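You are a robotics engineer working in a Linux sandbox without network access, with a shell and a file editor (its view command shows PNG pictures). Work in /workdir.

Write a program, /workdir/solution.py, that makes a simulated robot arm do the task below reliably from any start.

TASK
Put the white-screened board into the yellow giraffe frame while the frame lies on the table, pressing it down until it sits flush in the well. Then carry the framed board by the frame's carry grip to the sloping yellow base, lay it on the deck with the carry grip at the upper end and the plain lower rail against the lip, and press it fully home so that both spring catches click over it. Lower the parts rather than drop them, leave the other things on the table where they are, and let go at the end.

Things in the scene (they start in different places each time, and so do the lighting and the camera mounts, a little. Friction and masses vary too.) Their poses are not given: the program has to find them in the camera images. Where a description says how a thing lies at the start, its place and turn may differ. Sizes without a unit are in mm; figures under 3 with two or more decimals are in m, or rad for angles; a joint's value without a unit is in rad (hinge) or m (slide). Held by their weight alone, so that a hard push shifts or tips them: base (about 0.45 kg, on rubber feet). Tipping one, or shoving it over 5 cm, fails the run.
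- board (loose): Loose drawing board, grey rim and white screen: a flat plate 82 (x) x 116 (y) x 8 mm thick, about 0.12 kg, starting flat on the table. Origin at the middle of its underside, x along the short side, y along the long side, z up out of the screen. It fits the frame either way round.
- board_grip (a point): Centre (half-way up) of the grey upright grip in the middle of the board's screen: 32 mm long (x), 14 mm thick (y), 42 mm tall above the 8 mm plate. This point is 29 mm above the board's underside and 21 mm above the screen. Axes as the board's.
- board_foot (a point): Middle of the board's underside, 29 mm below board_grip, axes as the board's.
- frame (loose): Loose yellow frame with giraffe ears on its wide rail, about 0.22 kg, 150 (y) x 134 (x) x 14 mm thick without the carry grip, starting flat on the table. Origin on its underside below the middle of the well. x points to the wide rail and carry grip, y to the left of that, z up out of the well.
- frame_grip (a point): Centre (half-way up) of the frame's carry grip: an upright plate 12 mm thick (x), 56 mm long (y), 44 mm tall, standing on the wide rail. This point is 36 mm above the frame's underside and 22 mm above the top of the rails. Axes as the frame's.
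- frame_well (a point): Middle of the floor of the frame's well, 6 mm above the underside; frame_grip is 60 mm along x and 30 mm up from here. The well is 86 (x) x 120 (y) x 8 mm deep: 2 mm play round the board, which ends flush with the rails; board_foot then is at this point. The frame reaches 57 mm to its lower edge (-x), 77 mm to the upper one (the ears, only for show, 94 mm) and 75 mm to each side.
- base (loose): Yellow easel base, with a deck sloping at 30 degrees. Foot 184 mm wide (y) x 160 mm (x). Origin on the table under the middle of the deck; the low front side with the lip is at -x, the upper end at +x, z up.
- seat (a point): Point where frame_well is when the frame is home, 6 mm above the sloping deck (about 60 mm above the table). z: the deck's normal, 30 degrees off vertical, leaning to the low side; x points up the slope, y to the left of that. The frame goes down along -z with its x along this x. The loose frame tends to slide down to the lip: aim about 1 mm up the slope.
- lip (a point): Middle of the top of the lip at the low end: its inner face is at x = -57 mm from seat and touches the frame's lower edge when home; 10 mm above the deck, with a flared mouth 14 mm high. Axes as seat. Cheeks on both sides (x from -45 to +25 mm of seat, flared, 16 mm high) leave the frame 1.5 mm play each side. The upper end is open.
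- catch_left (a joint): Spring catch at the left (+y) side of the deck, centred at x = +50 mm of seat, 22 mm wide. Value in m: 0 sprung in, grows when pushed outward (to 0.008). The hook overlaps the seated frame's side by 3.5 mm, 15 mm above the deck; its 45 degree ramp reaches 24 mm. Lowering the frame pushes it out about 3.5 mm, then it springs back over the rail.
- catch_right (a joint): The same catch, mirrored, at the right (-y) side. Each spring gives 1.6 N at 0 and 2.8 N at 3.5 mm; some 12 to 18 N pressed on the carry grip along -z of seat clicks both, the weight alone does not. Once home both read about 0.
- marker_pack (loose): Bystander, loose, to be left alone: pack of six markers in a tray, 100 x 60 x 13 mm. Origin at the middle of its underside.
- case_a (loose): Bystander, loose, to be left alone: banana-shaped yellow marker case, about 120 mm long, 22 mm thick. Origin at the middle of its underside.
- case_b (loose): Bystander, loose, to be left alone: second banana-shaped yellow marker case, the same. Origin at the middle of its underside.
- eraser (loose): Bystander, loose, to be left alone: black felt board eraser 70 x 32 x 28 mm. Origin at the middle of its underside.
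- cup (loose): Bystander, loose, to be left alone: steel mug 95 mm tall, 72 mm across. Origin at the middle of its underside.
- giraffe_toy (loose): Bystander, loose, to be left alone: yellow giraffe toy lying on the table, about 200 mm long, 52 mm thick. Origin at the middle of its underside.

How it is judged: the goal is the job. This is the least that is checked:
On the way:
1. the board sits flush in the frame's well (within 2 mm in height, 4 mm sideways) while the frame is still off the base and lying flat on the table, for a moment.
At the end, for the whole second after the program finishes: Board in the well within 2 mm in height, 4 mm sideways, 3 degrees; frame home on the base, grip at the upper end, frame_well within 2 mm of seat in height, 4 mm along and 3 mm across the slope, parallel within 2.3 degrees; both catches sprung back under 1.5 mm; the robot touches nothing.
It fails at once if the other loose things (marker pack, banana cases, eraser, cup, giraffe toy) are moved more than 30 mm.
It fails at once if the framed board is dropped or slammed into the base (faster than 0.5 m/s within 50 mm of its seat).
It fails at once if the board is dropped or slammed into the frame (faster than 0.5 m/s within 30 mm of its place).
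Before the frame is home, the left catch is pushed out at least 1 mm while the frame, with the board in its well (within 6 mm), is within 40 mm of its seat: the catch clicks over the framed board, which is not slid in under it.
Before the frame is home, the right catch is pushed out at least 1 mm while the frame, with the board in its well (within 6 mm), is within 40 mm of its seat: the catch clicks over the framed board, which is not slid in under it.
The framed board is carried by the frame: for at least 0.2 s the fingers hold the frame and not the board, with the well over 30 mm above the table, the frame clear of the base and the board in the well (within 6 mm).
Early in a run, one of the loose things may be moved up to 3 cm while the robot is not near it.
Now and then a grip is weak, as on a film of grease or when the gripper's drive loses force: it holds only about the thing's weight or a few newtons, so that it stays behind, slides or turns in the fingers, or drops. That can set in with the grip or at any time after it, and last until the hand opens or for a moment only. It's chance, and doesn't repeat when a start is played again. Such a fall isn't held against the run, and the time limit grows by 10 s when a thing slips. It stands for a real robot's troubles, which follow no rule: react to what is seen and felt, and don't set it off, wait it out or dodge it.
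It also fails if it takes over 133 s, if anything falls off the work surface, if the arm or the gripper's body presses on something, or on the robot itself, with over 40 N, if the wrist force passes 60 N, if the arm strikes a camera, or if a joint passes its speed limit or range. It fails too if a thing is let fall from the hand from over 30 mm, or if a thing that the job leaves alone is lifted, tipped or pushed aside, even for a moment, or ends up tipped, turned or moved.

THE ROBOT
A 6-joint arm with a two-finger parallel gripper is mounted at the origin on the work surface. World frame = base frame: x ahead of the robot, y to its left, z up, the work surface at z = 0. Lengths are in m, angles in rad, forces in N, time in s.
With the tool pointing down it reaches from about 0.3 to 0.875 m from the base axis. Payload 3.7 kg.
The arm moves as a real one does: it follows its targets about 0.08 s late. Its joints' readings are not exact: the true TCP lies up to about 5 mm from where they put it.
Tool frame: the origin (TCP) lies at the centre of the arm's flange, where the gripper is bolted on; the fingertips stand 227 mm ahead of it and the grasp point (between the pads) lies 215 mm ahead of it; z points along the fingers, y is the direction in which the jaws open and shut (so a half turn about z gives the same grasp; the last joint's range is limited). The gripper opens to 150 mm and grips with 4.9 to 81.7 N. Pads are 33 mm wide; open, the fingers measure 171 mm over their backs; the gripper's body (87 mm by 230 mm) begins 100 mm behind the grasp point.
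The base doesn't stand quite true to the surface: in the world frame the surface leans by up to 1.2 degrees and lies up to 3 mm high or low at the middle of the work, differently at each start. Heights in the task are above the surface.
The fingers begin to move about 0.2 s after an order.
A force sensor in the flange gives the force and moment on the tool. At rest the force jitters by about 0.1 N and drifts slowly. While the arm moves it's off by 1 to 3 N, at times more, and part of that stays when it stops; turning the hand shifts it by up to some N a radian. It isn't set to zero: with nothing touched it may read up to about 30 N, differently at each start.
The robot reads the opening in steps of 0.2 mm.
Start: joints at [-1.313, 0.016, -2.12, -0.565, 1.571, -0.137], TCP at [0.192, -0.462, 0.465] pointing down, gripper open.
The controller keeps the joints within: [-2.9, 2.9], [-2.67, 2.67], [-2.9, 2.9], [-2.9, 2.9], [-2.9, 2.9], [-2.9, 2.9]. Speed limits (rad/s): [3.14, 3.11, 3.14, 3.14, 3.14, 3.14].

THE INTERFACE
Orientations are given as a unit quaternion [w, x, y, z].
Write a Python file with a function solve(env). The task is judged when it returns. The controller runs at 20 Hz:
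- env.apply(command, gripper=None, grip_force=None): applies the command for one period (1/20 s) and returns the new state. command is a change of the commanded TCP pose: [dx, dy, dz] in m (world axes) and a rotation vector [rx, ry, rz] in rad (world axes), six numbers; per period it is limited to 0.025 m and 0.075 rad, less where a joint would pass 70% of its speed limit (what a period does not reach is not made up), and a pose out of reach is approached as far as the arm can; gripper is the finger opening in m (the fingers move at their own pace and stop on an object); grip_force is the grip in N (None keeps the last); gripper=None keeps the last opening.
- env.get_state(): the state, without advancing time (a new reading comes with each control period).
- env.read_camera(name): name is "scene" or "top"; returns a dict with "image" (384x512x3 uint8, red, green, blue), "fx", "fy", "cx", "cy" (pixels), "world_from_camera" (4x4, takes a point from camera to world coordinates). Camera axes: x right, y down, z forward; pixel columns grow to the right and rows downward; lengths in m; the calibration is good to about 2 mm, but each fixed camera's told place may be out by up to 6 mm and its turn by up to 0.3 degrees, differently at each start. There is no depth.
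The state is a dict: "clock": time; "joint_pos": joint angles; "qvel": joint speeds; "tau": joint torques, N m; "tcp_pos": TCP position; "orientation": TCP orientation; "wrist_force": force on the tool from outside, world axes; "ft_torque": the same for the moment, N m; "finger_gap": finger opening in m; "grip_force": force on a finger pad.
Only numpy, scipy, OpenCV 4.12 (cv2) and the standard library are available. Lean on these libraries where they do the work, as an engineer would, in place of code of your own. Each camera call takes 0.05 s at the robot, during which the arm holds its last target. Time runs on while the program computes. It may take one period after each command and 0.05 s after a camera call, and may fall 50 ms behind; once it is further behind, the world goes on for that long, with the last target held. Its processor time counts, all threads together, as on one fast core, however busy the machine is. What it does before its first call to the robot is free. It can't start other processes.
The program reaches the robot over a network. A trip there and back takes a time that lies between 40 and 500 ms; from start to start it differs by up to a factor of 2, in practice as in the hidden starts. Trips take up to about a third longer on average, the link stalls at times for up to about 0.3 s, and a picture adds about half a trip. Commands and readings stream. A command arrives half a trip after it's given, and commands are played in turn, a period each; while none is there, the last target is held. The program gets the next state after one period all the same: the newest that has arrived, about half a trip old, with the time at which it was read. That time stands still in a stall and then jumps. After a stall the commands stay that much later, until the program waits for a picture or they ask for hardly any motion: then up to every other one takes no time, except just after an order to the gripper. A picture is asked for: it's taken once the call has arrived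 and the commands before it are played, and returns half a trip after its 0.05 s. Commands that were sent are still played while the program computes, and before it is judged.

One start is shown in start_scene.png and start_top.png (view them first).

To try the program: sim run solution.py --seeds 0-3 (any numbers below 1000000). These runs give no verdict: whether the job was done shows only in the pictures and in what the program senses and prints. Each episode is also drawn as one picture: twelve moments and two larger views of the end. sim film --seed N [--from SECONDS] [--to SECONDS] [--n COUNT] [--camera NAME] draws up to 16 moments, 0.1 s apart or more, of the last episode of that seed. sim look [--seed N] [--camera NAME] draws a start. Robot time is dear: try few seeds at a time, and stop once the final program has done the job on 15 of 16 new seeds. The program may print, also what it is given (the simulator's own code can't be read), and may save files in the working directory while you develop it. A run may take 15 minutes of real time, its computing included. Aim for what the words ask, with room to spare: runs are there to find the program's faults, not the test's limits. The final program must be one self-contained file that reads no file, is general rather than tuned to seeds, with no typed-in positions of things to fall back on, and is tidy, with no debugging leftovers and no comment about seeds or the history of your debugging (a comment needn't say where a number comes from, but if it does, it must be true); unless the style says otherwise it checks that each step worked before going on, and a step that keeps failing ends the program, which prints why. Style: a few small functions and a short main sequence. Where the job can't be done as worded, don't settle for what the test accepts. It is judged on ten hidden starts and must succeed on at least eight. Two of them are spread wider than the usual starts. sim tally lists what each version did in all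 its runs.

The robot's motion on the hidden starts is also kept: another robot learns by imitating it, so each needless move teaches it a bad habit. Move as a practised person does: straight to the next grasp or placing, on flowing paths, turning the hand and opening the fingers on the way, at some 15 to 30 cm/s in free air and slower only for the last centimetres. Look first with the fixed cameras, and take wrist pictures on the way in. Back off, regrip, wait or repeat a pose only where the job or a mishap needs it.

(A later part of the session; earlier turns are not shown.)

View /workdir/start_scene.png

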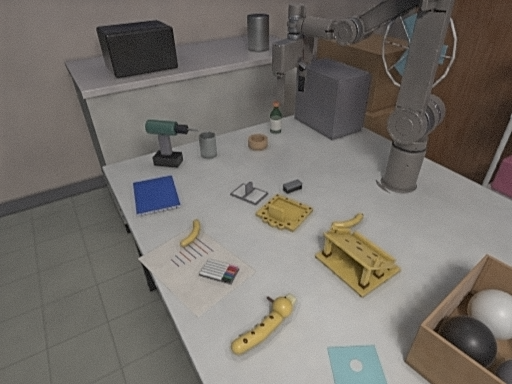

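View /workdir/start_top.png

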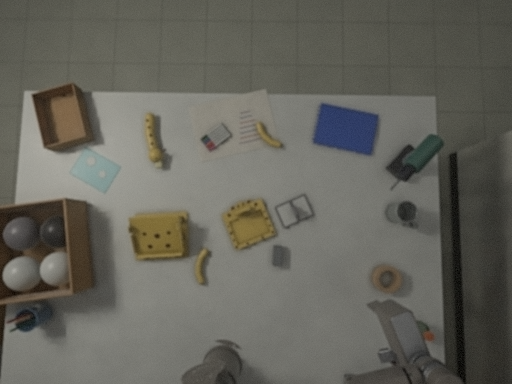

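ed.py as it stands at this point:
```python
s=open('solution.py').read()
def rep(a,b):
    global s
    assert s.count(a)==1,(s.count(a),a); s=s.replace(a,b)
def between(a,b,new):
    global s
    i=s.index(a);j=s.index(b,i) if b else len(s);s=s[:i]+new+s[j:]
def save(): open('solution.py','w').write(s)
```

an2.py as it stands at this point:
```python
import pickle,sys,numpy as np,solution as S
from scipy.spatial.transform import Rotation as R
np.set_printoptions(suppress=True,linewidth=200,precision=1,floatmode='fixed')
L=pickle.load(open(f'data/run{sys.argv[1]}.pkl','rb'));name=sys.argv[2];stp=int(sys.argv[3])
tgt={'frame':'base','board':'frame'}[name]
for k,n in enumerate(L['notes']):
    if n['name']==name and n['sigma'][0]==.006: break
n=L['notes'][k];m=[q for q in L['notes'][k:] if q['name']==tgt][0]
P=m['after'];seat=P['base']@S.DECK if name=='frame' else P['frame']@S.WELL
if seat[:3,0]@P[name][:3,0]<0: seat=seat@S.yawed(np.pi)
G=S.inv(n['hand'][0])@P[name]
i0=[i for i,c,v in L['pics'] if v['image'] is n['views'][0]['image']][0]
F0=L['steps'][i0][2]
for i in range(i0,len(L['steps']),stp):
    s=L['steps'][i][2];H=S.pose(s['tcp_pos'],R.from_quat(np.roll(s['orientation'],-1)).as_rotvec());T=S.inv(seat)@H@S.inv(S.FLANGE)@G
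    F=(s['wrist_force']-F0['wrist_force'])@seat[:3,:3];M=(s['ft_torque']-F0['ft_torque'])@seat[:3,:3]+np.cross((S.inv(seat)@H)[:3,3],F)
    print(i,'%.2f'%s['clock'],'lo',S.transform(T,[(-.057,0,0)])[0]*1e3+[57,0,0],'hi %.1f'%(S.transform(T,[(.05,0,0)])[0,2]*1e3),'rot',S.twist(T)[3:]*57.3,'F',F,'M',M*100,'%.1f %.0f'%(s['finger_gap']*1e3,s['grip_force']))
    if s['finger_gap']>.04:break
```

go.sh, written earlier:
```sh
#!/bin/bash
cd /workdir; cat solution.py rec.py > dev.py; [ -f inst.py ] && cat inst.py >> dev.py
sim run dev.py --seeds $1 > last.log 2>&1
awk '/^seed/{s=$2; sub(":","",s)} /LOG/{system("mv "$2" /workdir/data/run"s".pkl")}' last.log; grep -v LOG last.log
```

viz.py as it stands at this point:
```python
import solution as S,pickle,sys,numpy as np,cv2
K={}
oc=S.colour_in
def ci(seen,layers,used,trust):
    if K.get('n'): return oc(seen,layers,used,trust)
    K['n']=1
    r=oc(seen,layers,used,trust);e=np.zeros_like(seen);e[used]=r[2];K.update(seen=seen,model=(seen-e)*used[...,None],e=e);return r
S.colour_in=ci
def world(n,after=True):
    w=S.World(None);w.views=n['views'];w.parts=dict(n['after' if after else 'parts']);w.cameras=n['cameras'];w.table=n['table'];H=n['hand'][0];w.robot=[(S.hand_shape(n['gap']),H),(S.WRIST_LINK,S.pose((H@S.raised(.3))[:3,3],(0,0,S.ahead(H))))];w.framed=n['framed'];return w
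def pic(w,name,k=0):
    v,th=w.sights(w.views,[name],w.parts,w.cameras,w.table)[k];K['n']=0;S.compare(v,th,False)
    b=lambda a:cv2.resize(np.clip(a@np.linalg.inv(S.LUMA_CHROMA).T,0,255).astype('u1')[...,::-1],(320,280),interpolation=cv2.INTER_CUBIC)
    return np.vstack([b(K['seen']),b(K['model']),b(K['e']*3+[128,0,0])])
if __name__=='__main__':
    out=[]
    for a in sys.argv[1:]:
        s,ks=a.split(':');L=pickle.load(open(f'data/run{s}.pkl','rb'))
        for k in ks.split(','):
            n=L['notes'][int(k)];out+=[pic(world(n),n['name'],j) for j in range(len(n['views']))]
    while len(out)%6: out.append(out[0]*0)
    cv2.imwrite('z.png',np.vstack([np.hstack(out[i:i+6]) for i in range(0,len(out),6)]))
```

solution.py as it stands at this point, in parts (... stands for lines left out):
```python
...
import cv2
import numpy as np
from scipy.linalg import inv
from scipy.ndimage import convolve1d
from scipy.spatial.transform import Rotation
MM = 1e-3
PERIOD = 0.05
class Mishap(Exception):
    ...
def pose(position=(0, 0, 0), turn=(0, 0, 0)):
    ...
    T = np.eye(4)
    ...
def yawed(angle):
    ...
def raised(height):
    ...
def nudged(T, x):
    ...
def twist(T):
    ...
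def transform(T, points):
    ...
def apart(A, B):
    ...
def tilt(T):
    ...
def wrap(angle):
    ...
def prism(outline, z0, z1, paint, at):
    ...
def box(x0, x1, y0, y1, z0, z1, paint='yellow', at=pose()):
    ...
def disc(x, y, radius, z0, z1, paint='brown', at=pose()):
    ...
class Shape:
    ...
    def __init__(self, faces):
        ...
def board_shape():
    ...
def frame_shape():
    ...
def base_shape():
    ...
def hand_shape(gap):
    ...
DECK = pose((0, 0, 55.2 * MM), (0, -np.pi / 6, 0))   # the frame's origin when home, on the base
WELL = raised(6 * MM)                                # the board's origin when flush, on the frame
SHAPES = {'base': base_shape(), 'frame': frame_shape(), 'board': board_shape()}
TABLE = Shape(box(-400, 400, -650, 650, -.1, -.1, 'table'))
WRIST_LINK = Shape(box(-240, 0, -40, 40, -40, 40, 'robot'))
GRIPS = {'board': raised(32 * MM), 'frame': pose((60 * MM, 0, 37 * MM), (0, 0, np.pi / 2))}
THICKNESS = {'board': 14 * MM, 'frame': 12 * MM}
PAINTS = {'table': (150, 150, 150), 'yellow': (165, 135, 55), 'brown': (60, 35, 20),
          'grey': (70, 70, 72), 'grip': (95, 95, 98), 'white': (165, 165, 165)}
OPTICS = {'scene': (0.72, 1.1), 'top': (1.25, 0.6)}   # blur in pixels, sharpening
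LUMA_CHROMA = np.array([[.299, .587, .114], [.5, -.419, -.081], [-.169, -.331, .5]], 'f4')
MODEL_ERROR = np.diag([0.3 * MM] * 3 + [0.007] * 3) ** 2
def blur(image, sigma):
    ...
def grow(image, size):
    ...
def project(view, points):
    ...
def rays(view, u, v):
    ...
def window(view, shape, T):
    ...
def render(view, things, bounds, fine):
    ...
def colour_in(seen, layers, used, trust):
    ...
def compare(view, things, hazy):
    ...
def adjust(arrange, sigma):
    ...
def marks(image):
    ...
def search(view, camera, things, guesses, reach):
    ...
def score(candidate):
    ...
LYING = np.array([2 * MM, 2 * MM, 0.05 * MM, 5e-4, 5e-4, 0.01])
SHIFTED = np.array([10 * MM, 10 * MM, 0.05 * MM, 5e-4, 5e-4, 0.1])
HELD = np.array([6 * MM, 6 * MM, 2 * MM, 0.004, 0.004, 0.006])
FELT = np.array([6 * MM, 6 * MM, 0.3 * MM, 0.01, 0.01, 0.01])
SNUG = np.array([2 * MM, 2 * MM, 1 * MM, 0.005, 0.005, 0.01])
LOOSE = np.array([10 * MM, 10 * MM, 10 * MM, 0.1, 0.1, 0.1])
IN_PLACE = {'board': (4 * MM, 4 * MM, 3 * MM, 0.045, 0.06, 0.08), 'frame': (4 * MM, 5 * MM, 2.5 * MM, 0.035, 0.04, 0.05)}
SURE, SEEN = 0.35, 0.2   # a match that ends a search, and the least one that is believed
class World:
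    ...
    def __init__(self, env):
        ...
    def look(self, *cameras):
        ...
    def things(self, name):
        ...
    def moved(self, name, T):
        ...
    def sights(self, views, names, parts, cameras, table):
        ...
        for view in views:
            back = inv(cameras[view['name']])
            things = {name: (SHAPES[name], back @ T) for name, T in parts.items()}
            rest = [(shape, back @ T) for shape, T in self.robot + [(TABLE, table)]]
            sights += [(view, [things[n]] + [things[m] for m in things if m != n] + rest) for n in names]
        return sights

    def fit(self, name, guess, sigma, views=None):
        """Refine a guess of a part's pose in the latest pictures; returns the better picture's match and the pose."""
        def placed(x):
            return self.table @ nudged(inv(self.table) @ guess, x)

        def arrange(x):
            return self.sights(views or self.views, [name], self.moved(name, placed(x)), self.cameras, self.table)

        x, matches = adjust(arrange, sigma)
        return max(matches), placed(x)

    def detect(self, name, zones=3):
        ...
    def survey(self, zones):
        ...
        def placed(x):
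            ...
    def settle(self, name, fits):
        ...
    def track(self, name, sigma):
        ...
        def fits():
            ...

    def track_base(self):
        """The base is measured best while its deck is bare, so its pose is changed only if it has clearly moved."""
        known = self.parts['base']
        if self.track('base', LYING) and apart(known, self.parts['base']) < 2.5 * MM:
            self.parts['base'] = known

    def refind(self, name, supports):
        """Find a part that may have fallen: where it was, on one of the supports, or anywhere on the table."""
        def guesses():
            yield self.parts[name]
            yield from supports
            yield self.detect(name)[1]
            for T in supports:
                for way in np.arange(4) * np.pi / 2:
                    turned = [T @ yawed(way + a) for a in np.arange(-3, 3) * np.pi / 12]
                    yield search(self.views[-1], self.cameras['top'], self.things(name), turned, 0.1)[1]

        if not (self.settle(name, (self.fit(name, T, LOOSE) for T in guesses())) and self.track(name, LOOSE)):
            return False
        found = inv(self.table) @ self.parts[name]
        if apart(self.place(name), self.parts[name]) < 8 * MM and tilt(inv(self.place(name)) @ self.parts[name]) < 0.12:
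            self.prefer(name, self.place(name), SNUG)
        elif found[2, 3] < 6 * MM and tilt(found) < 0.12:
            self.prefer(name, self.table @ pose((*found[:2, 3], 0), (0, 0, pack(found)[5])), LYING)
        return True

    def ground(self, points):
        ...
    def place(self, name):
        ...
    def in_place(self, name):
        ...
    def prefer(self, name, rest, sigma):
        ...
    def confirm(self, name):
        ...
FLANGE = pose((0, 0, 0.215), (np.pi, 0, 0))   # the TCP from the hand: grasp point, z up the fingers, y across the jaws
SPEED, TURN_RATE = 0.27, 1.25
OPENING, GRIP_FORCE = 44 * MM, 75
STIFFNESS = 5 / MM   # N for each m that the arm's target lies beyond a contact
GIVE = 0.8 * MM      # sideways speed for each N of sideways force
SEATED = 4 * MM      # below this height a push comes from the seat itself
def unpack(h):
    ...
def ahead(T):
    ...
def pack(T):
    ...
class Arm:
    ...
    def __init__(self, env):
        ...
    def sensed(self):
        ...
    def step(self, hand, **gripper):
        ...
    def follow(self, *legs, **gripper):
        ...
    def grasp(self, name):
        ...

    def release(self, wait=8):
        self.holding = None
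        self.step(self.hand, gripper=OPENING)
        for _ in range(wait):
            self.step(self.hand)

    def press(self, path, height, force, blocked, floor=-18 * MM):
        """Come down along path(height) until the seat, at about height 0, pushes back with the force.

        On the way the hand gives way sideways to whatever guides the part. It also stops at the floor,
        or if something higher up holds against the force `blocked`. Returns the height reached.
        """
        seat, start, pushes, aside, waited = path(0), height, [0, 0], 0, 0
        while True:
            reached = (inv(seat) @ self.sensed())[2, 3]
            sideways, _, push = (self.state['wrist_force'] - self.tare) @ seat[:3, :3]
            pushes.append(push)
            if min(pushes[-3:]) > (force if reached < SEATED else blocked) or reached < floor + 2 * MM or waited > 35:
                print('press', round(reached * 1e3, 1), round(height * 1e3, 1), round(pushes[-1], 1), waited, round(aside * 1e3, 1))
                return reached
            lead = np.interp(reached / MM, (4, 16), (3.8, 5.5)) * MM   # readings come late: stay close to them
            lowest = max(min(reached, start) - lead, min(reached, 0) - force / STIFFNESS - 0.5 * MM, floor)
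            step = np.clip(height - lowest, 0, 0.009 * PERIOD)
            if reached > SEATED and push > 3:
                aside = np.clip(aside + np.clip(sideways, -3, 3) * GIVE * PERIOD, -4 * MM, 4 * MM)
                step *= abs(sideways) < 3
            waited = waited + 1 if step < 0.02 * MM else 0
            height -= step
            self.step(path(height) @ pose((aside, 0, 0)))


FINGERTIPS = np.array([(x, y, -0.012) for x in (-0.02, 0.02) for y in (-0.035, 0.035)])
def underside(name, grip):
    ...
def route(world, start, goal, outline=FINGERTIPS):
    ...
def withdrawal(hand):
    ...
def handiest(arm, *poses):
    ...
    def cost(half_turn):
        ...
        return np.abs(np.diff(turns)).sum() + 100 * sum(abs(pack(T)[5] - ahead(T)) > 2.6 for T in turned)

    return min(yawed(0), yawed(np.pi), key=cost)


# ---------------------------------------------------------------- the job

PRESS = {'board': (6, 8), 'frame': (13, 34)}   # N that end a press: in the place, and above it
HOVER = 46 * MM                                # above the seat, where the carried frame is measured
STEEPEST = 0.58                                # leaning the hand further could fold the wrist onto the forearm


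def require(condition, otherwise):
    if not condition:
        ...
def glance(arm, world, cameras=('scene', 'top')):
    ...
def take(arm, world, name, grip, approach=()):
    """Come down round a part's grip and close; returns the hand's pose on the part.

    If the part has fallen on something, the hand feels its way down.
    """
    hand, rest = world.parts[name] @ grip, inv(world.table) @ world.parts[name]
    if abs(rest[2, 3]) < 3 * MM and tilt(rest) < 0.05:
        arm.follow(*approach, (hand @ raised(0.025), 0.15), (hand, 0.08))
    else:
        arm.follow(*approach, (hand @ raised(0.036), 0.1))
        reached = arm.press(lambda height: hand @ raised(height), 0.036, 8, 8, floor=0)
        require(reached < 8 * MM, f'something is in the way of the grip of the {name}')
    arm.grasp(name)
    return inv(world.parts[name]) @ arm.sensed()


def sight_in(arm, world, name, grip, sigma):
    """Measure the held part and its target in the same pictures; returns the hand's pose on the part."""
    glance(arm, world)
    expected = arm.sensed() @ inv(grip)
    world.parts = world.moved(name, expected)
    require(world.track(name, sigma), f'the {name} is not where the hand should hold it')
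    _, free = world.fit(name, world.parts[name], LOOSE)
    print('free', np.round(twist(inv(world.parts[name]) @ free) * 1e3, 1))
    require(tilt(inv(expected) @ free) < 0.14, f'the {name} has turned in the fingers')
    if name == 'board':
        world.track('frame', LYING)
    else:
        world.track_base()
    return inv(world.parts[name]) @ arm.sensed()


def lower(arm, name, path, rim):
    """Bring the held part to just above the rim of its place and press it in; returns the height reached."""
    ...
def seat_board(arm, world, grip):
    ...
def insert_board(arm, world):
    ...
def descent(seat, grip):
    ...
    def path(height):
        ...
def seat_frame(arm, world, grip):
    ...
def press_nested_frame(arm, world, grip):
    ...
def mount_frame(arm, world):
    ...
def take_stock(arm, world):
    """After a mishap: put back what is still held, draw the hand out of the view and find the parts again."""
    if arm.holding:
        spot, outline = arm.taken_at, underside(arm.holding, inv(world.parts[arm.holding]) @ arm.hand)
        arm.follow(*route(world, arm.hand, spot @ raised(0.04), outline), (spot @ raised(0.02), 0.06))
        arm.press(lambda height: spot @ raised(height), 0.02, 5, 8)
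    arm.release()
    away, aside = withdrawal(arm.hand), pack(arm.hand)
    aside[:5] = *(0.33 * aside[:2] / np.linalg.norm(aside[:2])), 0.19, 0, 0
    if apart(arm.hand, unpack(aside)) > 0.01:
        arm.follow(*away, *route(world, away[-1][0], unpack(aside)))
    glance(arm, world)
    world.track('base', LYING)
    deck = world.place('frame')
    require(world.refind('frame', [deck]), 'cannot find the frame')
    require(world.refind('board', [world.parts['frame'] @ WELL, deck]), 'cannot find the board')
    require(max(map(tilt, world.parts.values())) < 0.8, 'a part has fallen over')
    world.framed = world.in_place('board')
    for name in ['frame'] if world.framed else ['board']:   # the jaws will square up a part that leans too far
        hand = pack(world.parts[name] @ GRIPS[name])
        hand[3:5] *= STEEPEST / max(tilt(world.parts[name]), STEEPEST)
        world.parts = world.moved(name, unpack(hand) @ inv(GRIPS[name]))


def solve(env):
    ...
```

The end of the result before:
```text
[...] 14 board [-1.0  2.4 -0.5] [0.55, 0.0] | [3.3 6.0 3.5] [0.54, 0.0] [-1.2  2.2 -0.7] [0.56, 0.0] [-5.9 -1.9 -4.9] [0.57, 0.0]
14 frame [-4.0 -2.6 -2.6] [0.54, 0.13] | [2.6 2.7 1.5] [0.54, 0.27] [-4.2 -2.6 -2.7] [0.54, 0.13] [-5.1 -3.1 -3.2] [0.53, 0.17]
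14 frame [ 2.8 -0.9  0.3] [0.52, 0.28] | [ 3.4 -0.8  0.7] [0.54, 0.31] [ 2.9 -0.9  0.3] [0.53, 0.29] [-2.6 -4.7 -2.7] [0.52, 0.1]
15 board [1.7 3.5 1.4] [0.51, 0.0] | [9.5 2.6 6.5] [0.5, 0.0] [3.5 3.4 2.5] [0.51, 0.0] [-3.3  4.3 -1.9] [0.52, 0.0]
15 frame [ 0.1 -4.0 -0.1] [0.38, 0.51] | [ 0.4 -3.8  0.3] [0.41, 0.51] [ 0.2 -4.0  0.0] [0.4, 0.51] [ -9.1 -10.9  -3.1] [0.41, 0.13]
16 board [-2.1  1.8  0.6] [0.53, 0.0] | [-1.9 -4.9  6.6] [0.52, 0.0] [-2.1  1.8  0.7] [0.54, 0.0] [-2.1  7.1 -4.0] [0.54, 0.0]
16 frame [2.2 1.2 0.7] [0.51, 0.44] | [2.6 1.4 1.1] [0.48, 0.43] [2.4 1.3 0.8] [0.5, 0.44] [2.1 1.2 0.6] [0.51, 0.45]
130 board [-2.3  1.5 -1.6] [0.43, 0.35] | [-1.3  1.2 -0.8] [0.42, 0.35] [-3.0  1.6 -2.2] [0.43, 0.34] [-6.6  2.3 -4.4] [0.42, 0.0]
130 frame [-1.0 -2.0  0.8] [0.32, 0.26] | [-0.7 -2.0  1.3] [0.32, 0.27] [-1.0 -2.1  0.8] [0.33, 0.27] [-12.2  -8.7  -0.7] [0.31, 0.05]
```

```bash
cd /workdir && export OMP_NUM_THREADS=1 OPENBLAS_NUM_THREADS=1; python3 - <<'E'
from ed import *
rep('''    def fit(self, name, guess, sigma, views=None):
        """Refine a guess of a part's pose in the latest pictures; returns the better picture's match and the pose."""''',
'''    def fit(self, name, guess, sigma, views=None, rate=max):
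        """Refine a guess of a part's pose in the latest pictures; returns their matches, rated as one, and the pose."""''')
rep("return max(matches), placed(x)","return rate(matches), placed(x)")
rep('''    def refind(''','''    def refine_held_frame(self):
        """Yellow over yellow has false fits along the scene camera's line of sight, so several distances are tried.

        The frame is taken to sit square in the fingers unless the pictures clearly show it turned.
        """
        T = self.parts['frame']
        sight = T[:3, 3] - self.cameras['scene'][:3, 3]
        square = max((self.fit('frame', pose(sight * k) @ T, HELD, rate=np.mean) for k in (0, -0.007, 0.007)), key=score)
        turned = self.fit('frame', square[1], LOOSE, rate=np.mean)
        print('held', round(square[0], 2), round(turned[0], 2), np.round(twist(inv(T) @ square[1]) * 1e3, 1), np.round(twist(inv(T) @ turned[1]) * 1e3, 1))
        self.parts = self.moved('frame', (turned if score(turned) > score(square) + 0.04 else square)[1])

    def refind(''')
between("    _, free = world.fit(name, world.parts[name], LOOSE)","    return inv(world.parts[name]) @ arm.sensed()\n\n\ndef lower",'''    if name == 'board':
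        world.track('frame', LYING)
        _, seen = world.fit('board', world.parts['board'], LOOSE)
    else:
        world.track_base()
        world.refine_held_frame()
        seen = world.parts['frame']
    require(tilt(inv(expected) @ seen) < 0.14, f'the {name} has turned in the fingers')
''')
rep("def press(self, path, height, force, blocked, floor","def press(self, path, height, force, patience=3, floor")
rep('''It also stops at the floor,
        or if something higher up holds against the force `blocked`. Returns the height reached.''','''It also stops at the floor, or
        if something higher up holds against the force for `patience` periods. Returns the height reached.''')
rep("path(0), height, [0, 0], 0, 0","path(0), height, [0], 0, 0")
rep("if min(pushes[-3:]) > (force if reached < SEATED else blocked) or reached < floor + 2 * MM or waited > 35:",
"held_up = min(pushes[-(3 if reached < SEATED else patience):]) > force\n            if held_up or reached < floor + 2 * MM or waited > 35:")
rep("0.036, 8, 8, floor=0)","0.036, 8, floor=0)")
rep("0.02, 5, 8)","0.02, 6)")
rep("PRESS = {'board': (6, 8), 'frame': (13, 34)}   # N that end a press: in the place, and above it",
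    "PRESS = {'board': (6, 3), 'frame': (13, 30)}   # force and patience; the catches take time to pass")
save()
E
./go.sh 14,17-21 | grep -v "free\|peaks"
```

```text
seed 14: ran (33.17 s, 4.18 s of it while the program computed)
  printed:
    2.1 #0 survey [0.65 0.59 0.74 0.48 0.46 0.73] [-0.0004 -0.0045 -0.0088] 3.7082618134383445
    5.4 #53   track board [0.73] [-0.6  0.2  0.   0.   0.   2.2]
    5.4 #53   track frame [0.54] [-0.1 -0.3 -0.  -0.   0.   0.5]
    5.5 #53   track base [0.66] [ 0.2  0.3 -0.   0.  -0.   2.3]
    10.2 #123   track board [0.56] [-1.2  2.3 -0.5  1.3  1.2 -6.7]
    10.2 #123   track frame [0.47] [ 0.4 -0.   0.  -0.   0.  -3. ]
    13.5 #188 press -0.0 -1.7 7.6 1 0.0
    21.4 #320   track frame [0.53] [-4.2 -2.4 -2.6 -1.2 -1.1 -4.7]
    22.0 #320   track base [0.61, 0.62] [-15.3   1.7  -0.    0.   -0.2   4.3]
    23.0 #320 held 0.4 0.42 [ 6.5  5.2  3.9 -0.6 -1.7  2.5] [ 6.8  5.3  4.1 -2.5 -6.6  4.9]
    28.0 #419 press -0.3 -3.4 18.7 1 -0.2
    30.8 #446   track base [0.59] [ 0.6  0.5 -0.   0.  -0.1 -2.2]
    31.4 #446 confirm frame 0.52 0.51
    31.4 #446 error frame [-0.   0.7  0.2  1.7  1.   4.9]
    31.7 #446 confirm board 0.55 0.56
    31.7 #446 error board [ 1.4  1.8  0.1 -1.6  0.7 -0.6]
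    31.7 #446 Done: the framed board is home on the base.
    qmin [-2.3903 -1.7262] peak 19.18255871421434
seed 17: ran (37.3 s, 4.22 s of it while the program computed)
  printed:
    3.0 #0 survey [0.54 0.53 0.64 0.66 0.49 0.59] [ 0.0007  0.0185 -0.0026] 7.784438675832125
    7.1 #66   track board [0.62] [ 0.2  0.1 -0.  -0.  -0.   2.1]
    7.2 #66   track frame [0.47, 0.53] [-19.1  11.4  -0.   -0.    0.   -0.4]
    7.3 #66   track base [0.5] [ 0.2  0.1 -0.  -0.  -0.   1.7]
    13.8 #165   track board [0.59] [-1.6 -1.2 -4.3 -1.5  0.1  0.4]
    14.6 #165   track frame [0.27, 0.01, 0.05] [-0.   0.1 -0.  -0.   0.  -7.1]
    18.0 #232 press 2.0 -1.7 9.5 2 0.4
    25.8 #354   track frame [0.42] [ 1.2  1.1  1.4 -2.4  1.5 -4. ]
    25.9 #354   track base [0.42] [-0.2 -0.1 -0.  -0.  -0.  -0.4]
    26.5 #354 held 0.42 0.43 [ 0.3  0.   0.3 -1.7  1.  -1.2] [ 0.1 -0.  -0.  -3.4  3.  -1.9]
    32.2 #467 press 0.7 -3.1 22.0 1 0.8
    35.2 #494   track base [0.46] [ 0.1 -0.4 -0.  -0.   0.  -0.9]
    35.6 #494 confirm frame 0.36 0.38
    35.6 #494 error frame [ 0.2  1.4 -0.5  1.3  0.3 -0. ]
    35.8 #494 confirm board 0.54 0.52
    35.8 #494 error board [-1.5  1.   1.   2.5  1.8 -1. ]
    35.8 #494 Done: the framed board is home on the base.
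    qmin [-2.6153 -2.1109] peak 30.92526340646632
seed 18: ran (42.3 s, 2.99 s of it while the program computed)
  printed:
    2.9 #0 survey [0.65 0.54 0.68 0.56 0.46 0.7 ] [-0.0001  0.0044 -0.0157] 2.381816619871171
    7.2 #68   track board [0.67] [-0.3  0.1 -0.  -0.   0.1 -0.7]
    7.2 #68   track frame [0.51] [ 0.2  0.2  0.  -0.   0.  -0.7]
    7.3 #68   track base [0.64, 0.64] [16.3 -2.4 -0.   0.  -0.1 -1.9]
    13.9 #166   track board [0.43] [-1.   0.2  0.7  2.4 -0.  -2.5]
    13.9 #166   track frame [0.42] [ 0.6  1.2  0.   0.  -0.  -6.3]
    15.9 #207 press 8.6 4.1 7.1 1 -0.3
    18.4 #223   track board [0.5] [-1.4 -0.9  0.   5.9  2.5 -0.4]
    18.5 #223   track frame [0.5] [-0.5 -1.2  0.  -0.1  0.  -0.3]
    22.1 #295 press 0.7 -1.7 16.9 11 0.0
    30.4 #428   track frame [0.48] [ 1.6  1.1  0.1 -2.4 -2.6 -5.8]
    30.6 #428   track base [0.58] [ 0.1 -0.2 -0.   0.  -0.  -1. ]
    30.9 #428 held 0.44 0.46 [ 0.5  0.3  0.3 -1.4 -2.1 -4. ] [ 0.5  0.3  0.3 -0.  -9.8 -7.1]
    37.0 #549 press 1.0 -2.7 19.9 0 -2.5
    40.0 #576   track base [0.59] [ 0.6 -0.3 -0.   0.  -0.1  0.2]
    40.4 #576 confirm frame 0.38 0.37
    40.4 #576 error frame [ 0.2  2.3  0.7  1.1 -1.4 -3.1]
    40.7 #576 confirm board 0.62 0.58
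    40.7 #576 error board [-1.   1.2  1.   1.2  0.6  5.6]
    40.7 #576 Done: the framed board is home on the base.
    qmin [-2.5079 -1.9801] peak 30.860579597315734
seed 19: ran (38.4 s, 3.87 s of it while the program computed)
  printed:
    2.2 #0 survey [0.6  0.51 0.63 0.52 0.4  0.61] [ 0.0005  0.0089 -0.0073] 3.128178127701506
    5.7 #54   track board [0.58] [-0.   0.6  0.   0.  -0.  -2.2]
    5.8 #54   track frame [0.32, 0.34, 0.34] [ 21.5 -18.4   0.    0.1   0.   -0.9]
    5.9 #54   track base [0.54] [ 0.5  0.3 -0.   0.  -0.   0.3]
    11.0 #129   track board [0.43] [-0.1  0.5 -1.7 -0.9 -0.1 -0.9]
    11.7 #129   track frame [0.19, 0.01, 0.02] [-0. -0.  0.  0.  0.  0.]
    14.0 #173 press 5.9 1.9 16.5 0 -0.2
    14.7 #175 confirm board 0.61 0.64
    14.7 #175 error board [ 3.2  4.8  1.9 -0.9  1.2 -3.6]
    16.9 #191   track board [0.62] [-1.3  0.6 -0.1  0.8 -5.1  1.5]
    16.9 #191   track frame [0.54] [ 1.2  0.6 -0.  -0.  -0.   0. ]
    19.7 #247 press -0.1 -1.7 12.9 0 0.0
    27.7 #377   track frame [0.37] [ 2.8  1.  -1.8 -2.9 -0.  -3.6]
    28.0 #377   track base [0.44] [-0.1 -0.3 -0.   0.  -0.1 -2.8]
    28.6 #377 held 0.35 0.35 [-0.2 -0.1 -0.3 -1.4  0.1 -1.5] [ 0.   0.  -0.1 -2.9  0.1 -3.4]
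    33.5 #476 press -0.7 -3.7 18.8 1 -0.6
    36.4 #503   track base [0.48] [ 0.7 -2.2 -0.   0.1 -0.  -7.1]
    36.7 #503 confirm frame 0.42 0.43
    36.7 #503 error frame [ 0.4  2.4 -0.5  6.3 -1.6  3.8]
    36.9 #503 confirm board 0.46 0.48
    36.9 #503 error board [-1.  -2.   0.7  2.  -3.1  1.5]
    36.9 #503 Done: the framed board is home on the base.
    qmin [-2.689  -2.0034] peak 29.706518281384664
seed 20: ran (98.63 s, 6.62 s of it while the program computed)
  printed:
    2.4 #0 survey [0.53 0.55 0.64 0.65 0.41 0.61] [-0.0001 -0.0112 -0.0087] 3.19791972380233
    6.6 #71   track board [0.63] [ 0.1 -0.   0.   0.  -0.   3.1]
    6.7 #71   track frame [0.46, 0.49] [20.5  3.9  0.  -0.   0.  -4.2]
    6.7 #71   track base [0.54] [ 0.3  0.3 -0.  -0.  -0.   0.2]
    12.8 #168   track board [0.53] [ 6.5  5.7  2.3 -0.4 -0.6 -2.1]
    12.8 #168   track frame [0.37] [ 0.7  0.6  0.   0.   0.  -4. ]
    14.6 #202 press 10.0 5.4 9.3 0 0.1
    16.5 #218   track board [0.57] [ 0.9  1.7  0.   1.3  3.1 -4.4]
    16.6 #218   track frame [0.4] [-0.1 -0.5  0.  -0.   0.  -0.6]
    18.5 #255 press 8.0 3.7 11.4 0 -0.2
    20.5 #271   track board [0.58] [-0.4  0.2  0.   0.7  4.4  2.5]
    20.5 #271   track frame [0.4] [ 0.   0.   0.  -0.   0.   0.3]
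    22.4 #308 press 8.2 3.9 10.8 0 -0.2
    23.1 #322 Mishap: the board keeps landing on the rails.
    29.7 #454 press -0.0 -1.7 8.7 9 0.0
    33.5 #507   track base [0.65] [ 0.  -0.2  0.  -0.   0.  -0.2]
    33.7 #507   track frame [0.5] [ 0.  -0.  -0.1 -0.5  0.3  0.4]
    33.7 #507 confirm frame 0.5 0.5
    34.1 #507   track board [0.64] [-0.  -0.  -0.   0.1  0.3 -0.1]
    34.1 #507 confirm board 0.64 0.63
    36.5 #543   track board [0.6] [ 0.  -0.1 -0.   0.  -0.  -0.2]
    36.5 #543   track frame [0.47] [ 0.1 -0.   0.   0.   0.  -1.4]
    36.6 #543   track base [0.52] [ 0.3  0.7 -0.   0.  -0.  -1.3]
    42.7 #640   track board [0.53, 0.54] [ 6.9  5.9  2.8  0.1 -1.5 -4.7]
    42.8 #640   track frame [0.38] [ 0.4  0.6  0.   0.   0.  -1. ]
    44.6 #673 press 10.4 5.8 10.7 0 -0.1
    46.6 #689   track board [0.55] [ 0.5  1.3  0.  -0.6  4.5 -4.4]
    46.7 #689   track frame [0.4] [-0.  -0.5 -0.  -0.   0.  -4.1]
    48.5 #725 press 8.0 3.8 10.7 0 -0.3
    50.5 #741   track board [0.59] [0.  0.5 0.  2.3 2.4 2.3]
    50.6 #741   track frame [0.4] [ 0.  -0.1  0.  -0.   0.  -1.6]
    52.5 #778 press 8.1 3.8 10.9 0 -0.3
    53.2 #792 Mishap: the board keeps landing on the rails.
    59.8 #923 press -0.0 -1.7 9.2 9 0.0
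    63.6 #976   track base [0.65] [ 0.   0.1 -0.  -0.   0.  -0.1]
    63.9 #976   track frame [0.49] [-0.  -0.   0.   0.6 -0.6  0.2]
    64.1 #976 confirm frame 0.49 0.49
    65.0 #976   track board [0.62] [-0.  -0.  -0.   0.3  0.5 -0.1]
    65.0 #976 confirm board 0.62 0.62
    67.5 #1012   track board [0.59] [ 0.1 -0.2 -0.  -0.  -0.  -1.1]
    67.5 #1012   track frame [0.46] [ 0.1 -0.1  0.  -0.   0.  -0.8]
    67.6 #1012   track base [0.53] [ 0.3  0.7 -0.   0.  -0.  -0.9]
    73.6 #1108   track board [0.51, 0.52] [ 6.6  4.5  2.9 -0.8 -1.1 -6.7]
    73.7 #1108   track frame [0.38] [ 0.5  0.6  0.   0.   0.  -2.6]
    75.4 #1142 press 10.4 5.8 11.7 0 -0.0
    77.4 #1158   track board [0.59] [ 1.   3.   0.   0.9  2.2 -3.9]
    77.5 #1158   track frame [0.41] [-0.1 -0.4  0.  -0.   0.  -3.7]
    80.3 #1215 press 1.1 -1.7 10.2 6 0.0
    88.3 #1348   track frame [0.35, 0.37] [  2.4 -15.4   0.   -6.8  -2.1  -8.5]
    88.4 #1348   track base [0.43] [-0.1 -0.3 -0.  -0.  -0.   1.6]
    89.2 #1348 held 0.34 0.33 [ 0.4  0.1  0.3 -2.4 -0.5 -0.4] [ 0.1 -0.1  0.  -4.8 -3.4  0.3]
    93.9 #1441 press 0.9 -2.9 16.9 1 0.4
    96.6 #1468   track base [0.47] [-0.  -1.8 -0.  -0.  -0.  -0.5]
    97.0 #1468 confirm frame 0.34 0.31
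    97.0 #1468 error frame [ 0.9  2.3 -0.8  3.5 -2.5  2.7]
    97.2 #1468 confirm board 0.45 0.45
    97.2 #1468 error board [-1.2 -0.8  1.2 -1.1 -1.3 -3.3]
    97.2 #1468 Done: the framed board is home on the base.
    qmin [-2.7622 -2.5504] peak 32.49943181762192
seed 21: ran (34.68 s, 3.99 s of it while the program computed)
  printed:
    2.4 #0 survey [0.56 0.58 0.58 0.66 0.41 0.64] [ 0.0014 -0.0046  0.0133] 4.034213943921497
    5.3 #45   track board [0.58] [-0.1 -0.  -0.  -0.   0.   0.8]
    5.3 #45   track frame [0.58] [ 0.  -0.   0.   0.   0.  -0.2]
    5.4 #45   track base [0.54] [ 0.  -0.2 -0.  -0.   0.   1.3]
    12.0 #150   track board [0.46] [-0.2 -4.9  2.2  0.8 -0.1 -4.4]
    12.1 #150   track frame [0.39] [ 0.4 -0.5  0.   0.  -0.   3.4]
    15.6 #217 press -0.1 -1.9 7.5 1 0.0
    23.1 #338   track frame [0.4] [ 4.1 -7.  -3.6 -5.1 -2.8 -7.9]
    23.8 #338   track base [0.11, 0.17, 0.4] [20.6 -2.6  0.3 -0.   0.   2.9]
    24.2 #338 held 0.41 0.42 [-0.2  0.1 -0.2 -1.8 -2.  -3.8] [ 0.2  0.2  0.  -3.6 -7.9 -5.6]
    29.6 #446 press -1.2 -4.3 19.2 0 0.2
    32.4 #473   track base [0.42] [-1.  -2.1 -0.  -0.   0.  -7.9]
    33.0 #473 confirm frame 0.34 0.34
    33.0 #473 error frame [ 1.4  2.8 -2.   2.8 -1.   1.6]
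    33.2 #473 confirm board 0.5 0.51
    33.2 #473 error board [ 1.3 -0.6  1.  -1.2  0.1  4.6]
    33.2 #473 Done: the framed board is home on the base.
    qmin [-2.2303 -1.8185] peak 23.21609306808203
seed 14 drawn, picture: /workdir/pics/film_44_14.png
seed 17 drawn, picture: /workdir/pics/film_44_17.png
seed 18 drawn, picture: /workdir/pics/film_44_18.png
seed 19 drawn, picture: /workdir/pics/film_44_19.png
seed 20 drawn, picture: /workdir/pics/film_44_20.png
seed 21 drawn, picture: /workdir/pics/film_44_21.png
6 run
```

```bash
cd /workdir && export OMP_NUM_THREADS=1 OPENBLAS_NUM_THREADS=1; cat viz.py; python3 an2.py 20 board 4 | sed -n '8,45p'; python3 an2.py 18 board 4 | sed -n '8,40p'; python3 - <<'E'
import pickle,numpy as np,cv2,solution as S
rows=[]
for s,j in [(20,0),(20,1),(18,0),(19,0)]:
    L=pickle.load(open(f'data/run{s}.pkl','rb'))
    n=[n for n in L['notes'] if n['name']=='board' and n['sigma'][0]==.006][j]
    ims=[]
    print(S.twist(n['after']['frame']).round(3))
    for v in n['views']:
        u=S.project(v,S.transform(S.inv(n['cameras'][v['name']]),[n['after']['frame'][:3,3]]))[0].astype(int)
        ims.append(cv2.resize(v['image'][u[1]-50:u[1]+40,u[0]-55:u[0]+55,::-1],None,fx=4.3,fy=4.3,interpolation=cv2.INTER_CUBIC))
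    rows.append(np.hstack(ims))
cv2.imwrite('z.png',np.vstack([np.hstack(rows[:2]),np.hstack(rows[2:])]))
E
```

View /workdir/z.png

```text
import solution as S,pickle,sys,numpy as np,cv2
K={}
oc=S.colour_in
def ci(seen,layers,used,trust):
    if K.get('n'): return oc(seen,layers,used,trust)
    K['n']=1
    r=oc(seen,layers,used,trust);e=np.zeros_like(seen);e[used]=r[2];K.update(seen=seen,model=(seen-e)*used[...,None],e=e);return r
S.colour_in=ci
def world(n,after=True):
    w=S.World(None);w.views=n['views'];w.parts=dict(n['after' if after else 'parts']);w.cameras=n['cameras'];w.table=n['table'];H=n['hand'][0];w.robot=[(S.hand_shape(n['gap']),H),(S.WRIST_LINK,S.pose((H@S.raised(.3))[:3,3],(0,0,S.ahead(H))))];w.framed=n['framed'];return w
def pic(w,name,k=0):
    v,th=w.sights(w.views,[name],w.parts,w.cameras,w.table)[k];K['n']=0;S.compare(v,th,False)
    b=lambda a:cv2.resize(np.clip(a@np.linalg.inv(S.LUMA_CHROMA).T,0,255).astype('u1')[...,::-1],(320,280),interpolation=cv2.INTER_CUBIC)
    return np.vstack([b(K['seen']),b(K['model']),b(K['e']*3+[128,0,0])])
if __name__=='__main__':
    out=[]
    for a in sys.argv[1:]:
        s,ks=a.split(':');L=pickle.load(open(f'data/run{s}.pkl','rb'))
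        for k in ks.split(','):
            n=L['notes'][int(k)];out+=[pic(world(n),n['name'],j) for j in range(len(n['views']))]
    while len(out)%6: out.append(out[0]*0)
    cv2.imwrite('z.png',np.vstack([np.hstack(out[i:i+6]) for i in range(0,len(out),6)]))
195 14.26 lo [-0.6  0.4 11.7] hi 11.4 rot [ 0.1  0.1 -0.0] F [-0.7 -0.7 -0.1] M [ 17.7 -19.2   0.8] 13.6 75
199 14.47 lo [-1.1  0.9 10.3] hi 10.0 rot [0.1 0.2 0.0] F [-1.4 -1.8  6.2] M [ 39.9 -24.0   2.3] 13.6 75
203 14.68 lo [-1.5  1.6 10.1] hi 9.6 rot [ 0.2  0.3 -0.0] F [ 0.4 -3.3 11.4] M [ 63.4 -10.3  -1.8] 13.6 75
207 14.86 lo [-1.9  2.1  9.9] hi 9.3 rot [ 0.3  0.3 -0.0] F [ 1.1 -5.0 16.1] M [98.0 -3.8 -3.1] 13.6 75
211 15.06 lo [-2.2  2.5  9.9] hi 9.2 rot [ 0.4  0.4 -0.0] F [ 1.0 -5.0 17.1] M [ 92.0 -17.3  -4.2] 13.6 75
215 15.26 lo [-1.4  1.6 10.3] hi 9.9 rot [ 0.2  0.2 -0.0] F [-1.5  0.6  2.7] M [ 17.2 -21.3   1.3] 13.6 75
219 16.75 lo [-0.4  0.3 22.8] hi 22.6 rot [ 0.0  0.1 -0.0] F [-0.7 -0.3  0.1] M [  6.9 -21.0   2.1] 13.6 75
223 16.93 lo [-0.4  0.2 22.8] hi 22.6 rot [ 0.0  0.1 -0.0] F [-0.7 -0.3  0.2] M [  9.1 -20.8   2.8] 13.6 75
227 17.15 lo [-0.4  0.2 22.8] hi 22.6 rot [ 0.0  0.1 -0.0] F [-0.9 -0.5  0.1] M [ 13.7 -25.4   2.6] 13.6 75
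231 17.36 lo [-1.0 -0.5 21.0] hi 20.9 rot [-0.0  0.0  0.1] F [-0.6  0.4  0.4] M [-11.2 -16.2   1.1] 13.6 75
235 17.56 lo [-1.4 -2.2 15.1] hi 15.3 rot [-0.1 -0.1  0.2] F [-0.8 -1.1  0.4] M [ 26.4 -19.3   0.2] 13.6 75
239 17.77 lo [-1.6 -2.0 14.3] hi 14.4 rot [-0.0 -0.1  0.2] F [-0.9 -0.4  0.4] M [ 10.1 -21.3   2.6] 13.6 75
243 17.95 lo [-1.4 -2.1 12.5] hi 12.6 rot [-0.1 -0.1  0.2] F [-0.9 -0.5  0.3] M [ 10.5 -22.7   2.4] 13.6 75
247 18.15 lo [-1.4 -2.2 10.6] hi 10.7 rot [-0.1 -0.1  0.2] F [-1.0 -0.5  0.5] M [ 10.4 -23.5   0.5] 13.6 75
251 18.35 lo [-1.8 -1.7 10.2] hi 10.2 rot [ 0.0 -0.0  0.2] F [ 0.0 -1.1  5.1] M [29.4 -3.4  1.2] 13.6 75
255 18.56 lo [-2.5 -1.0  9.9] hi 9.7 rot [0.2 0.1 0.2] F [ 0.7 -3.2 13.2] M [69.9  9.9  0.1] 13.6 75
259 18.76 lo [-3.0 -0.4  9.7] hi 9.4 rot [0.3 0.2 0.2] F [ 1.3 -4.9 17.3] M [88.1  8.4 -3.0] 13.6 75
263 18.96 lo [-3.0 -0.3  9.7] hi 9.4 rot [0.3 0.2 0.2] F [ 0.6 -4.3 16.4] M [88.7  2.8 -0.9] 13.6 75
267 19.16 lo [-2.6 -0.7 10.0] hi 9.8 rot [0.2 0.1 0.2] F [-2.3  1.2  7.1] M [ 36.9 -18.4   2.6] 13.6 75
271 20.57 lo [-1.6 -2.4 22.5] hi 22.6 rot [-0.1 -0.1  0.2] F [-0.9 -0.6  0.1] M [ 15.4 -24.4   1.3] 13.6 75
275 20.77 lo [-1.5 -2.2 22.5] hi 22.6 rot [-0.1 -0.1  0.2] F [-0.8 -0.3 -0.2] M [  8.3 -20.0   2.3] 13.6 75
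279 20.99 lo [-1.4 -2.3 22.5] hi 22.6 rot [-0.1 -0.1  0.2] F [-0.7 -0.4 -0.3] M [ 10.4 -20.0   1.4] 13.6 75
283 21.20 lo [-1.2 -2.1 21.1] hi 21.4 rot [-0.1 -0.2  0.1] F [-0.4 -0.4  0.3] M [ 10.1 -11.7   1.5] 13.6 75
287 21.39 lo [-0.6 -1.9 15.5] hi 16.1 rot [-0.1 -0.3  0.0] F [-0.2 -0.3 -0.0] M [ 9.1 -5.6  2.1] 13.6 75
291 21.59 lo [-0.8 -1.6 14.3] hi 14.9 rot [-0.1 -0.3  0.0] F [-0.3 -0.5 -0.2] M [11.5 -7.6  3.2] 13.6 75
295 21.78 lo [-1.2 -1.7 13.1] hi 13.6 rot [-0.1 -0.3  0.1] F [-0.4 -0.5  0.4] M [10.9 -9.2 -0.2] 13.6 75
299 21.99 lo [-1.0 -2.1 10.8] hi 11.4 rot [-0.1 -0.3  0.1] F [-0.5  0.2  0.6] M [ -4.3 -12.9   1.3] 13.6 75
303 22.18 lo [-1.4 -1.6 10.1] hi 10.6 rot [-0.0 -0.3  0.1] F [ 0.1 -1.1  5.5] M [27.7  2.7  0.2] 13.6 75
307 22.39 lo [-1.8 -1.1  9.8] hi 10.2 rot [ 0.1 -0.2  0.1] F [ 0.8 -2.5 10.8] M [60.7 20.1  1.5] 13.6 75
311 22.59 lo [-2.5 -0.3  9.6] hi 9.7 rot [ 0.2 -0.1  0.1] F [ 1.0 -3.9 16.6] M [90.8 26.2 -0.7] 13.6 75
315 22.79 lo [-2.6 -0.2  9.6] hi 9.7 rot [ 0.3 -0.1  0.1] F [ 1.3 -3.7 15.4] M [80.5 26.3  0.8] 13.6 75
319 22.99 lo [-2.6 -0.2  9.7] hi 9.8 rot [ 0.3 -0.1  0.1] F [-0.4 -0.7 11.9] M [72.4 23.9  0.9] 13.6 75
323 23.20 lo [-0.3 -3.2 12.6] hi 13.4 rot [-0.2 -0.5  0.1] F [-1.0  0.2 -0.6] M [ -5.6 -23.5   2.1] 13.6 75
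327 23.39 lo [-0.8 -2.5 21.2] hi 21.8 rot [-0.1 -0.4  0.1] F [-0.8 -0.3  0.1] M [  7.2 -22.3   1.8] 13.6 75
331 23.59 lo [-0.7 -2.6 22.1] hi 22.8 rot [-0.2 -0.4  0.1] F [-0.7  0.2 -0.6] M [ -6.3 -19.3   0.0] 13.6 75
335 23.77 lo [-0.0 -3.6 32.1] hi 33.1 rot [-0.4 -0.5  0.0] F [-0.1  0.1 -2.4] M [ 3.0 -6.5  3.5] 13.6 75
339 23.99 lo [ -8.5 -15.7  78.3] hi 78.7 rot [ 0.0 -0.2 -1.5] F [-0.3  1.2 -0.8] M [-28.1 -14.9   0.2] 13.6 75
343 24.19 lo [-25.4 -52.4 108.6] hi 108.7 rot [ 0.1 -0.1 -4.5] F [-1.7 -1.0 -0.6] M [ 39.5 -62.0  -3.2] 13.6 75
193 15.29 lo [-0.5  0.2 12.5] hi 12.3 rot [ 0.0  0.1 -0.0] F [ 0.1 -0.7  0.3] M [14.5  2.8 -3.0] 13.8 75
197 15.52 lo [-0.8  0.3 11.0] hi 10.7 rot [0.0 0.1 0.0] F [ 0.2 -0.6  0.3] M [13.4  3.4 -1.4] 13.8 75
201 15.71 lo [-0.9  0.3  9.2] hi 8.9 rot [0.0 0.1 0.0] F [ 0.1 -0.7  0.6] M [16.3  0.3 -0.4] 13.8 75
205 15.92 lo [-1.4  0.4  8.8] hi 8.4 rot [0.0 0.2 0.0] F [ 2.6 -0.5  7.4] M [-4.6 39.6  4.5] 13.8 75
209 16.07 lo [-1.5  0.4  8.8] hi 8.4 rot [0.0 0.2 0.0] F [ 2.0 -0.6  7.0] M [-5.5 34.8  3.1] 13.8 75
213 16.31 lo [-2.7  0.6  8.7] hi 7.9 rot [0.1 0.5 0.0] F [ 4.0 -0.8 15.3] M [-20.6  73.9   1.4] 13.8 75
217 16.50 lo [-3.5  0.7  8.8] hi 7.6 rot [0.1 0.6 0.0] F [ 4.8 -0.6 18.3] M [-36.6  90.7   6.4] 13.8 75
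221 16.70 lo [-3.5  0.7  8.8] hi 7.7 rot [0.1 0.6 0.0] F [ 3.3 -0.5 15.1] M [-34.9  73.9   6.2] 13.8 75
225 18.59 lo [-0.5  0.2 21.3] hi 21.2 rot [0.0 0.1 0.0] F [-0.3 -1.1 -0.0] M [27.3 -7.4 -3.4] 13.8 75
229 18.83 lo [-0.5  0.2 21.3] hi 21.2 rot [0.0 0.1 0.0] F [-0.3 -1.1  0.1] M [29.3 -8.4 -4.0] 13.8 75
233 19.04 lo [-0.5  0.2 21.3] hi 21.2 rot [0.0 0.1 0.0] F [-0.2 -1.3 -0.1] M [33.7 -4.5 -3.4] 13.8 75
237 19.22 lo [-0.4  0.4 21.1] hi 21.0 rot [0.0 0.1 0.0] F [-0.4 -1.0  0.4] M [ 27.1 -10.4  -0.7] 13.8 75
241 19.39 lo [-0.3  0.2 17.3] hi 17.3 rot [-0.2  0.0  0.0] F [-0.8 -0.3  0.5] M [  3.6 -19.6  -1.1] 13.8 75
245 19.61 lo [ 0.5 -0.1 13.0] hi 13.2 rot [-0.3 -0.1 -0.0] F [-0.2 -0.1 -0.1] M [ 3.4 -5.7 -1.3] 13.8 75
249 19.82 lo [ 0.2 -0.0 12.4] hi 12.5 rot [-0.3 -0.0 -0.0] F [ 0.2 -0.6  0.2] M [15.7  6.2 -1.2] 13.8 75
253 20.03 lo [ 0.4 -0.1 10.2] hi 10.3 rot [-0.3 -0.1 -0.0] F [-0.4 -0.6  0.2] M [ 15.9 -10.3  -3.0] 13.8 75
257 20.24 lo [ 0.4 -0.1  8.3] hi 8.4 rot [-0.3 -0.1 -0.0] F [-0.6 -0.6  0.1] M [ 14.9 -13.5  -2.5] 13.8 75
261 20.44 lo [ 0.5 -0.1  7.9] hi 8.1 rot [-0.3 -0.1 -0.0] F [-0.6 -0.7  0.3] M [ 18.2 -12.5  -2.4] 13.8 75
265 20.64 lo [0.2 0.0 7.2] hi 7.3 rot [-0.3 -0.0 -0.0] F [-0.4 -0.7 -0.0] M [ 19.2 -10.5  -2.3] 13.8 75
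269 20.84 lo [ 0.5 -0.0  5.1] hi 5.2 rot [-0.3 -0.1 -0.0] F [-0.4 -1.0 -0.2] M [25.8 -8.9 -3.1] 13.8 75
273 21.02 lo [ 0.5 -0.0  4.1] hi 4.2 rot [-0.3 -0.1 -0.0] F [-0.3 -0.8 -0.5] M [22.0 -6.3 -2.9] 13.8 75
277 21.23 lo [ 0.4 -0.0  4.2] hi 4.3 rot [-0.3 -0.0 -0.0] F [-0.4 -1.1 -0.2] M [28.7 -7.7 -3.2] 13.8 75
281 21.42 lo [0.3 0.0 3.1] hi 3.1 rot [-0.3 -0.0 -0.0] F [-0.6 -0.6 -0.3] M [ 16.3 -10.7  -2.8] 13.8 75
285 21.64 lo [ 0.3 -0.1  1.3] hi 1.4 rot [-0.3 -0.0  0.0] F [ 1.3 -0.9  5.1] M [ 28.6 -26.6  -3.3] 13.8 75
289 21.80 lo [ 0.2 -0.1  1.4] hi 1.4 rot [-0.3 -0.0  0.0] F [ 1.0 -0.9  4.5] M [ 28.5 -27.3  -4.3] 13.8 75
293 22.02 lo [-0.1 -0.1  1.3] hi 1.2 rot [-0.3  0.0  0.0] F [ 3.2 -1.2 12.0] M [ 23.4 -58.7  -5.3] 13.8 75
297 22.19 lo [-0.8  0.1  1.4] hi 1.1 rot [-0.3  0.2  0.0] F [ 7.0 -2.3 20.1] M [ 27.5 -89.5  -2.0] 13.8 75
301 22.44 lo [-0.8  0.1  1.4] hi 1.1 rot [-0.3  0.2  0.0] F [ 7.2 -2.0 19.9] M [ 22.6 -84.0  -2.3] 13.8 75
305 22.63 lo [-0.8  0.1  1.4] hi 1.1 rot [-0.3  0.2  0.0] F [ 7.2 -2.1 20.1] M [ 25.9 -83.3  -2.8] 13.8 75
309 22.83 lo [-0.8  0.0  1.4] hi 1.1 rot [-0.3  0.2  0.0] F [ 1.2 -2.1 10.5] M [ 36.1 -26.4 -14.7] 14.0 19
313 23.04 lo [ 0.2 -0.2 -0.6] hi -0.6 rot [-0.3 -0.0  0.0] F [-0.3 -0.6  0.9] M [15.6 -6.8 -1.2] 41.1 0
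[ 0.547 -0.374  0.004  0.011 -0.018 -2.891]
[ 0.547 -0.375  0.004  0.011 -0.018 -2.895]
[ 5.150e-01 -3.340e-01 -2.000e-03 -2.000e-02 -1.100e-02  2.697e+00]
[ 4.090e-01 -2.020e-01 -2.000e-03  1.300e-02  8.000e-03 -2.501e+00]
```

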